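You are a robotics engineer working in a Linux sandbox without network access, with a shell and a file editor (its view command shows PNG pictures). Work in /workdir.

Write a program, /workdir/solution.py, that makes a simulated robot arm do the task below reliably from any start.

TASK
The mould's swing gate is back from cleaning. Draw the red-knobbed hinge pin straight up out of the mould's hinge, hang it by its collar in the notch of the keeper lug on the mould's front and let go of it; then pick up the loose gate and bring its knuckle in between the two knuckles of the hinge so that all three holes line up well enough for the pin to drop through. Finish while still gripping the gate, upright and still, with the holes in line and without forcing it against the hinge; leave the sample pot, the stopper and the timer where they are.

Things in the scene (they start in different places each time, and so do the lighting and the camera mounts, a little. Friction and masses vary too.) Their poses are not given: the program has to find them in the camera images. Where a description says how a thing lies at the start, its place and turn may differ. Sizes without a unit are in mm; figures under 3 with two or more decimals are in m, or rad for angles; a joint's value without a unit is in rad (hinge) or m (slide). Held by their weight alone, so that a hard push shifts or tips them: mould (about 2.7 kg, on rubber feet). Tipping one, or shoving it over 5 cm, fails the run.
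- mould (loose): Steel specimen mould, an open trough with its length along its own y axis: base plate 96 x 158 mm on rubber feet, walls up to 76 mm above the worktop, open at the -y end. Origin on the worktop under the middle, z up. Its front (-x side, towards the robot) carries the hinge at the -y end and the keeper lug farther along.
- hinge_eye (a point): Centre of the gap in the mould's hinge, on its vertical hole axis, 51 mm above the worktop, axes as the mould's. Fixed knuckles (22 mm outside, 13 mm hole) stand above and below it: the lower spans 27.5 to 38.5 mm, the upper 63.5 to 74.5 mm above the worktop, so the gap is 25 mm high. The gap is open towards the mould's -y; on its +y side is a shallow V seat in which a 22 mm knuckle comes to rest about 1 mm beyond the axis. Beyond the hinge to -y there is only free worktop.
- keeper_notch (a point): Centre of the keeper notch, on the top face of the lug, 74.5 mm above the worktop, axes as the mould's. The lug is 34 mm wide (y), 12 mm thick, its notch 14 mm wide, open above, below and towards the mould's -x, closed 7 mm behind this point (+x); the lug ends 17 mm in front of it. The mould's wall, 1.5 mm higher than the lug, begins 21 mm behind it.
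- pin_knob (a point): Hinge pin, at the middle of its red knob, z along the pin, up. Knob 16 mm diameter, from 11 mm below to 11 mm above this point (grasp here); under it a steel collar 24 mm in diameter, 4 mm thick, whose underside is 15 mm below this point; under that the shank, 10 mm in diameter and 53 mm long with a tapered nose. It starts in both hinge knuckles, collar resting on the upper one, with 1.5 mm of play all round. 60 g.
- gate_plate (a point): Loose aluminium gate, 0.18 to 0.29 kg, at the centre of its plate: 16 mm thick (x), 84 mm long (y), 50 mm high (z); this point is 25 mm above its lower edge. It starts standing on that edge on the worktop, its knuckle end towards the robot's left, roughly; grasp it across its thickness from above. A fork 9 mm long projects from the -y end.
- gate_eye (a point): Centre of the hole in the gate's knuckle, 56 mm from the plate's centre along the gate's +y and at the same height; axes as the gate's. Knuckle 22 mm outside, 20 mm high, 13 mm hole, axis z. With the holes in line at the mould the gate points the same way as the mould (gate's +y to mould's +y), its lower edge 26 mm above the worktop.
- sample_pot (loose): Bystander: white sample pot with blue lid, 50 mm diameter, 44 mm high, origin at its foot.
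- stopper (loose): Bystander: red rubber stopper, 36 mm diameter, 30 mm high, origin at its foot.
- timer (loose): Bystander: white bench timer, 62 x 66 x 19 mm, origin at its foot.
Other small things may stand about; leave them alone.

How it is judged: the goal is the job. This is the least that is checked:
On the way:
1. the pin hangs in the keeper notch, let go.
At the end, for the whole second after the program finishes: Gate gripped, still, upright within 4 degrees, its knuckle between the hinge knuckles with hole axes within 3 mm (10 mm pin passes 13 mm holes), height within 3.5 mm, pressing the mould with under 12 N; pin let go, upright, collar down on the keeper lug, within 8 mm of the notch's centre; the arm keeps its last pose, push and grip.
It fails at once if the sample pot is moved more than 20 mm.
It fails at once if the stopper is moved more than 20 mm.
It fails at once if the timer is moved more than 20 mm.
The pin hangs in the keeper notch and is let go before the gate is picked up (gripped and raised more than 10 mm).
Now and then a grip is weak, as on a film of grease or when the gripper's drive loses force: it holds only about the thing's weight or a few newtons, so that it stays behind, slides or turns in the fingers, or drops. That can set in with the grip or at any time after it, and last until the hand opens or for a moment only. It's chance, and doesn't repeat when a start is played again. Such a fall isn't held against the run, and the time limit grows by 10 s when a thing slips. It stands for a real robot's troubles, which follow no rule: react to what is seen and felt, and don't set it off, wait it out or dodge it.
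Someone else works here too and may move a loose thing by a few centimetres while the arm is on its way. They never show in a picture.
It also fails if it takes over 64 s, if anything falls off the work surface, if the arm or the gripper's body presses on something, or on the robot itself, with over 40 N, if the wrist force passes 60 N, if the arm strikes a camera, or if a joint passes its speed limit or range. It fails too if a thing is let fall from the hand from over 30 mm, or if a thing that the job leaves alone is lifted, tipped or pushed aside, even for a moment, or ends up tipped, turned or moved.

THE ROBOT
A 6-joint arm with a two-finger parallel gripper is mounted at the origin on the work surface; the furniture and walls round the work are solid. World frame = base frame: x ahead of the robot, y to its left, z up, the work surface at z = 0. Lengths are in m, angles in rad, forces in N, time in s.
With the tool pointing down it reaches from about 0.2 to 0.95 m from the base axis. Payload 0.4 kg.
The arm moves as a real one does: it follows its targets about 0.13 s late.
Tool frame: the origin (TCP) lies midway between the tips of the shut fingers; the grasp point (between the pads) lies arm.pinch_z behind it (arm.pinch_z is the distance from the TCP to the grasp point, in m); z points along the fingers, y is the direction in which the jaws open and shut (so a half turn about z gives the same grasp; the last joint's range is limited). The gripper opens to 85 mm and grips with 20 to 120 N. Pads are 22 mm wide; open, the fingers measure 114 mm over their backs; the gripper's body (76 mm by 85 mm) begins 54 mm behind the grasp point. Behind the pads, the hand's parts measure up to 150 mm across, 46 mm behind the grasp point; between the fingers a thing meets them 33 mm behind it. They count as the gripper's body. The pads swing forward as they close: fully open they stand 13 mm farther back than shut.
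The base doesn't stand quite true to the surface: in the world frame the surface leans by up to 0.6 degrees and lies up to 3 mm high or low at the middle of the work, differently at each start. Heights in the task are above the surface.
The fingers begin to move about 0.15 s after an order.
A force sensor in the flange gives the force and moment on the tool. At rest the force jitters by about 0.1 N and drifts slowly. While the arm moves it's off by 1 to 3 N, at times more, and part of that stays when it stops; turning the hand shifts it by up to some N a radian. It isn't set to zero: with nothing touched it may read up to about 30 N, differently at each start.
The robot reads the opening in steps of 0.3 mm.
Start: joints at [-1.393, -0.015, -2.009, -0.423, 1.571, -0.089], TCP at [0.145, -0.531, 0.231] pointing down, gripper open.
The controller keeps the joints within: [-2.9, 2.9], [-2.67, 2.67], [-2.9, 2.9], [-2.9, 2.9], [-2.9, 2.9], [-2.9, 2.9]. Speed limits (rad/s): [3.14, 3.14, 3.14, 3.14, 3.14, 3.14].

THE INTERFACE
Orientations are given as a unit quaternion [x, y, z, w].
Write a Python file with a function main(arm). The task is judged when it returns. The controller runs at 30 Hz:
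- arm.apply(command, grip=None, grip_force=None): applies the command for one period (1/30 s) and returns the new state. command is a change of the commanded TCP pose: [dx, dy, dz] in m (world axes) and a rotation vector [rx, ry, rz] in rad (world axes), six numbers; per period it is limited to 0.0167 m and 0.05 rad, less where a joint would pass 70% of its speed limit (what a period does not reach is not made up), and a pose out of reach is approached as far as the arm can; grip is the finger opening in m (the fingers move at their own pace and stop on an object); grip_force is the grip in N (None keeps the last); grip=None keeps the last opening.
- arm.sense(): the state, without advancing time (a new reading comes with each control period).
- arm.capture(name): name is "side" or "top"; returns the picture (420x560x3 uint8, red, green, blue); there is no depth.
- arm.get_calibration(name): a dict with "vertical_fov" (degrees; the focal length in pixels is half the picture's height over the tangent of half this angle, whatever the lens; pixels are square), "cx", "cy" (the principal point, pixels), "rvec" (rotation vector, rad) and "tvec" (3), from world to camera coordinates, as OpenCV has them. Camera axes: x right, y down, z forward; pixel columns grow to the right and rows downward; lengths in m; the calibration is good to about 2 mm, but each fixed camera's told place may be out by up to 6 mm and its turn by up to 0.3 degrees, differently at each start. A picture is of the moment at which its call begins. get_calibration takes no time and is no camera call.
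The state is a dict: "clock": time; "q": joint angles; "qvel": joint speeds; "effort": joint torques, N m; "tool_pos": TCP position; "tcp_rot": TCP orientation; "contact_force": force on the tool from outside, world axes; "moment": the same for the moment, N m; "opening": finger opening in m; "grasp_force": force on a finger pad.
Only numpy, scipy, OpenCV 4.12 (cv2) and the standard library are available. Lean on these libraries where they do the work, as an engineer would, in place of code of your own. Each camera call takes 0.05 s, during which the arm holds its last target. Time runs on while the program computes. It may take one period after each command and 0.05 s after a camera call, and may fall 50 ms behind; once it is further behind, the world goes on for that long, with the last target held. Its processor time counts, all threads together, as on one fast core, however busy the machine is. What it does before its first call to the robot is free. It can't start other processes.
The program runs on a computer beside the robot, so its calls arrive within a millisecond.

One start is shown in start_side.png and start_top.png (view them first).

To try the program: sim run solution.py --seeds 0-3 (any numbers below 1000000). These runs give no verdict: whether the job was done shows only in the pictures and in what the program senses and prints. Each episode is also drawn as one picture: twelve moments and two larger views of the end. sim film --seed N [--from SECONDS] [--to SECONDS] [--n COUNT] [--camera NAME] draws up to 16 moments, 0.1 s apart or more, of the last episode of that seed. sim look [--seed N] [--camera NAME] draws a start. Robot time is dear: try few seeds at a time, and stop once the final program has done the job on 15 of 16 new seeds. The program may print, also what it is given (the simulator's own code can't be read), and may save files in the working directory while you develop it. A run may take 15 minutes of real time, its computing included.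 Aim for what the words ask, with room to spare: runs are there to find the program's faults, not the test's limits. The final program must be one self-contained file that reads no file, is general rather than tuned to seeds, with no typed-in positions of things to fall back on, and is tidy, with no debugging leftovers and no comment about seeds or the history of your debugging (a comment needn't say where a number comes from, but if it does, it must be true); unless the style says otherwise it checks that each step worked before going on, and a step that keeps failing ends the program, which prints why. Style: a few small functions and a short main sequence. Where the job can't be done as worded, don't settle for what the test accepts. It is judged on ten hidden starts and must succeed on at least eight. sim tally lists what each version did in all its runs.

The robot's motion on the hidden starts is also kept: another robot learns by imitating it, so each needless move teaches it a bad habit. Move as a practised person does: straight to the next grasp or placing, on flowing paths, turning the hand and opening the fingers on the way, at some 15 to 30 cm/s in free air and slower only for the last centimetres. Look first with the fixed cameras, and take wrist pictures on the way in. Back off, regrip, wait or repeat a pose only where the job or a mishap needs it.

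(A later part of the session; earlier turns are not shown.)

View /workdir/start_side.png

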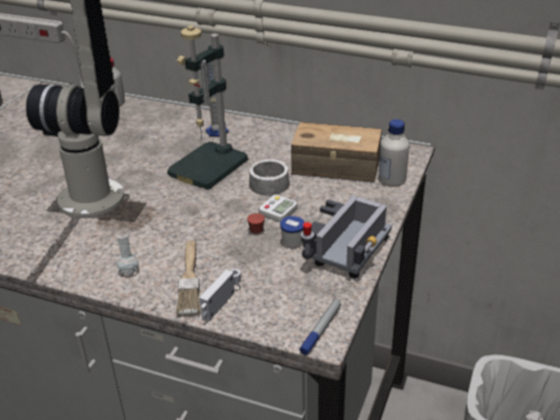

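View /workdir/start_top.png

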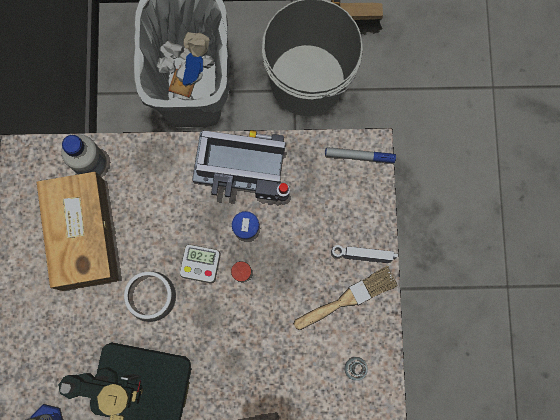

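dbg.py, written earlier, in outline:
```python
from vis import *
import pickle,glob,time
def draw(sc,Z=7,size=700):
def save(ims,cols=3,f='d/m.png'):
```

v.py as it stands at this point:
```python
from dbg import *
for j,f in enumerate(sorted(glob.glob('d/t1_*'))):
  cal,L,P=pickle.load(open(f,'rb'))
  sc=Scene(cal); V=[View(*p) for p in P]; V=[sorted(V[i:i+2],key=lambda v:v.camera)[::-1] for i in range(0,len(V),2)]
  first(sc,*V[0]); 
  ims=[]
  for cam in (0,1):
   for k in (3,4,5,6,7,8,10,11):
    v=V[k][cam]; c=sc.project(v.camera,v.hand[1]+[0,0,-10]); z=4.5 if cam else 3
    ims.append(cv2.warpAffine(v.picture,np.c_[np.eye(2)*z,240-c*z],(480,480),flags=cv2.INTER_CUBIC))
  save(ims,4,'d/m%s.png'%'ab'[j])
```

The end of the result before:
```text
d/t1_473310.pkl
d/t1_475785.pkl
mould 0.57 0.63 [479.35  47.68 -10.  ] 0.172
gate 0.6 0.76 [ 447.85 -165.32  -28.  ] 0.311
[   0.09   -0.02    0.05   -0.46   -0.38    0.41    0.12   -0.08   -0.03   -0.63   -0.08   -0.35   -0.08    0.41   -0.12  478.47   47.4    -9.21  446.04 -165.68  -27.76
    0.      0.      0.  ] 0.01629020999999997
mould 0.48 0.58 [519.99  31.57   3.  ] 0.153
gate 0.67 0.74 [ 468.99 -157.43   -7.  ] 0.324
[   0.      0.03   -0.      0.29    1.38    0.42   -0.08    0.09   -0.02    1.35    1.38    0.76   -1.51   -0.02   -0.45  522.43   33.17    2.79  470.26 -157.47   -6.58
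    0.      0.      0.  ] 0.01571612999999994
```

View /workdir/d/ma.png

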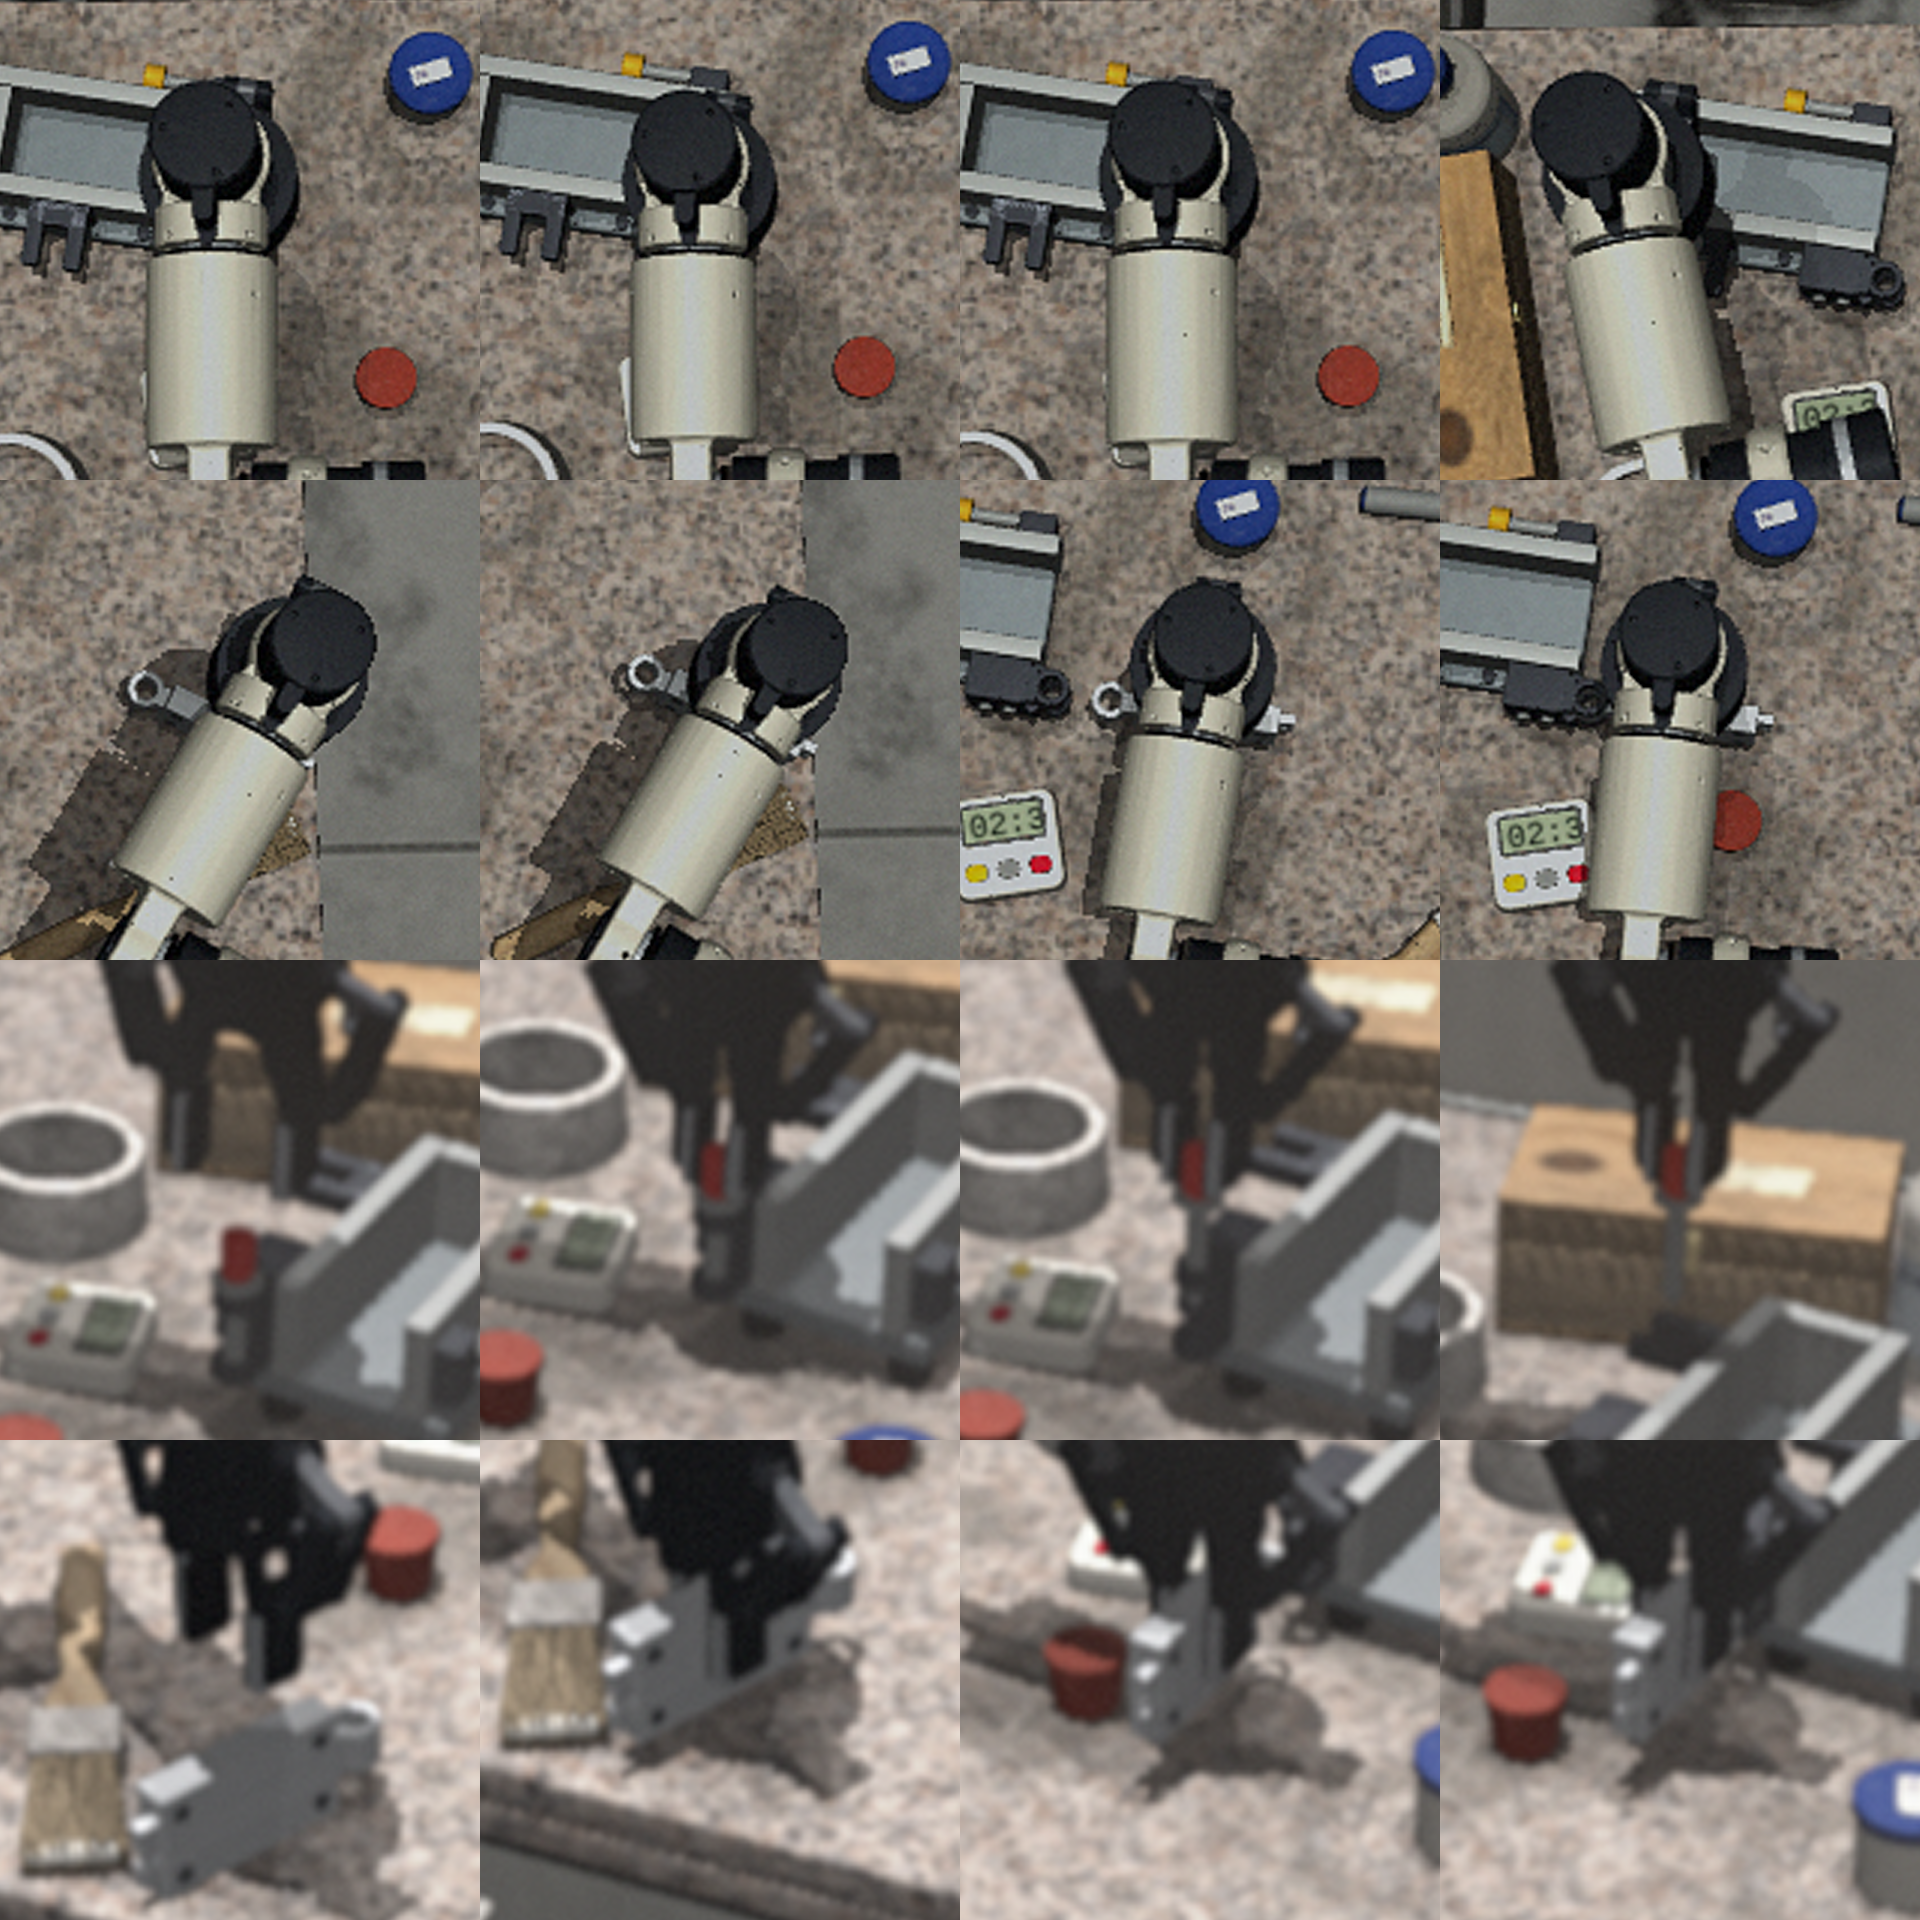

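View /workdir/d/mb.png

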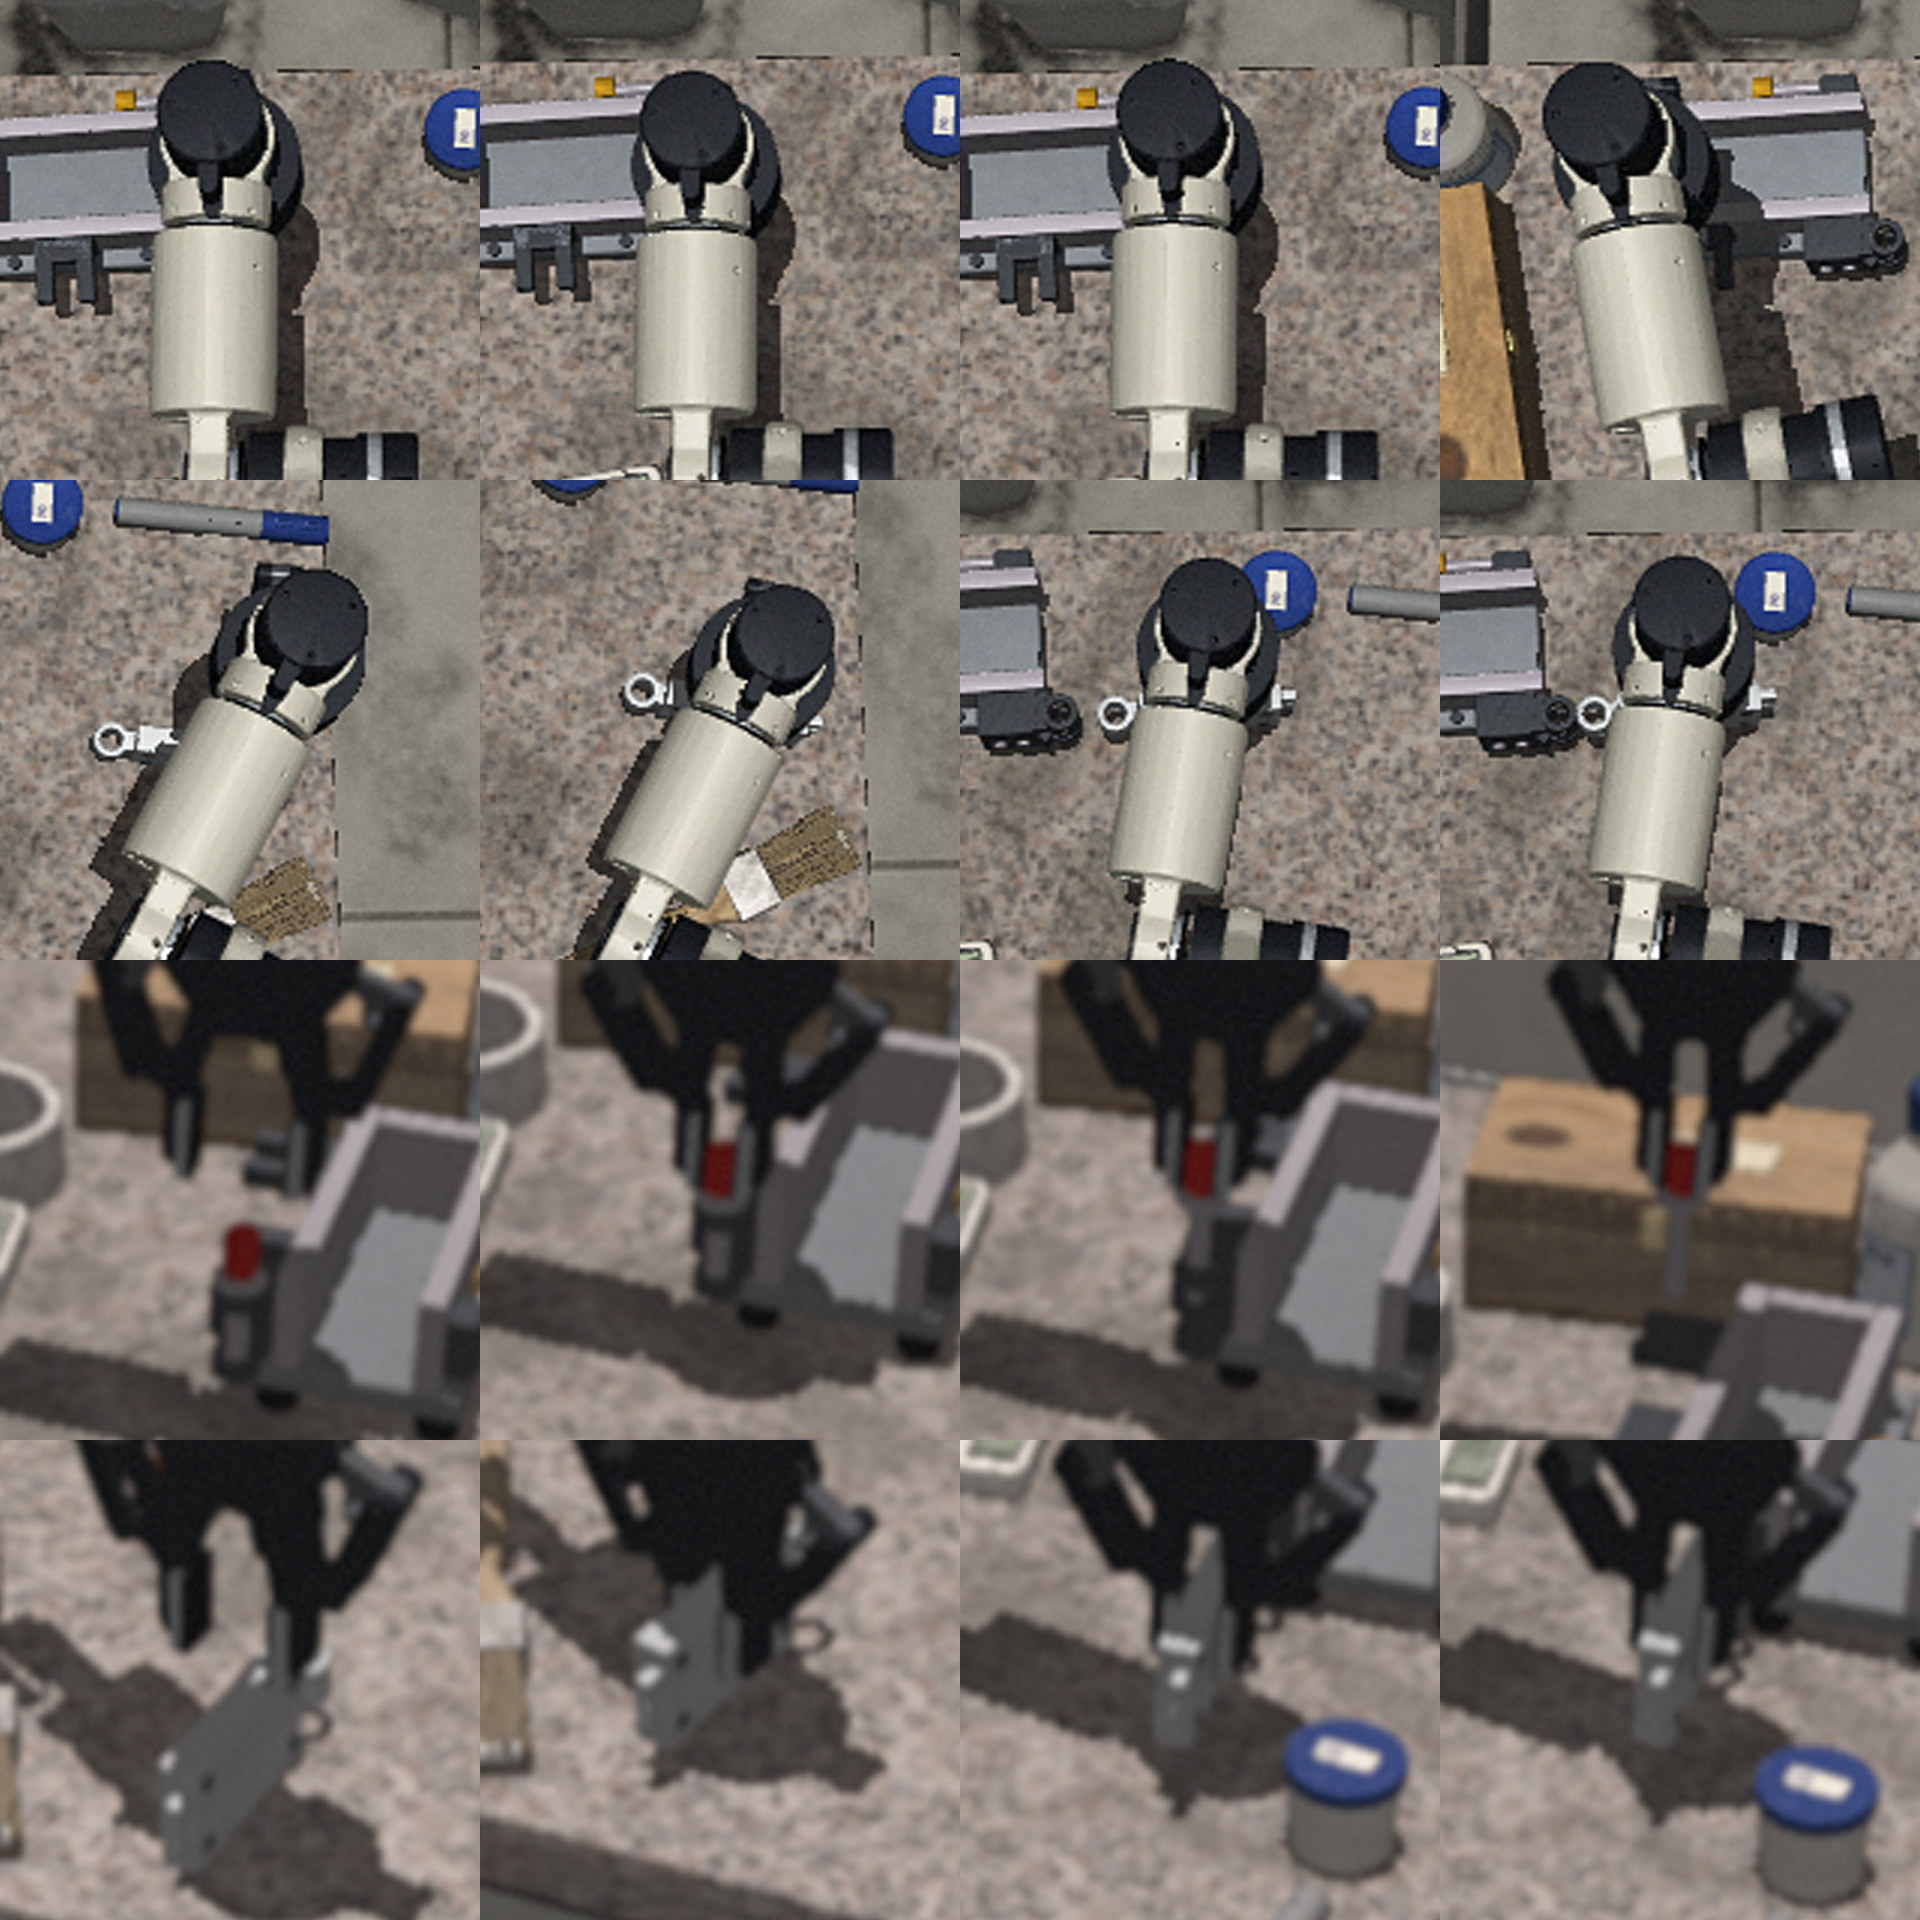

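```bash
cd /workdir; cat > v.py <<'E'
from dbg import *
ims=[];hs=[]
for j,f in enumerate(sorted(glob.glob('d/t1_*'))):
  cal,L,P=pickle.load(open(f,'rb'))
  sc=Scene(cal); V=[View(*p) for p in P]; V=[sorted(V[i:i+2],key=lambda v:v.camera)[::-1] for i in range(0,len(V),2)]
  first(sc,*V[0],verbose=False); 
  for k in (7,8,10,11):
    v=V[k][1]; c=sc.project(v.camera,v.hand[1]+[0,0,-10]); z=4.5
    a=cv2.GaussianBlur(v.picture.astype(np.float32),(0,0),.7); ch=(a[...,0]-a[...,2])/(a.sum(-1)+15); im=np.clip(100+ch*1800,0,255).astype(np.uint8)[...,None].repeat(3,2)
    ims.append(cv2.warpAffine(im,np.c_[np.eye(2)*z,240-c*z],(480,480),flags=cv2.INTER_CUBIC))
  for k in (1,3,7):
    sc.fit(['hand'],V[k],8)
    if k>1: hs+=draw(sc,size=560)
for s in range(2,14):
    a=cv2.GaussianBlur(cv2.imread(f'd/look_side_{s}.png')[...,::-1].astype(np.float32),(0,0),.7); ch=(a[...,0]-a[...,2])/(a.sum(-1)+15); im=np.clip(100+ch*1800,0,255).astype(np.uint8)[...,None].repeat(3,2)
    if s<10: ims.append(cv2.resize(im[165:345,190:370],(480,480)))
save(ims,4,'d/ma.png');save(hs,4,'d/mb.png')
E
python3 v.py
```

View /workdir/d/ma.png

View /workdir/d/mb.png

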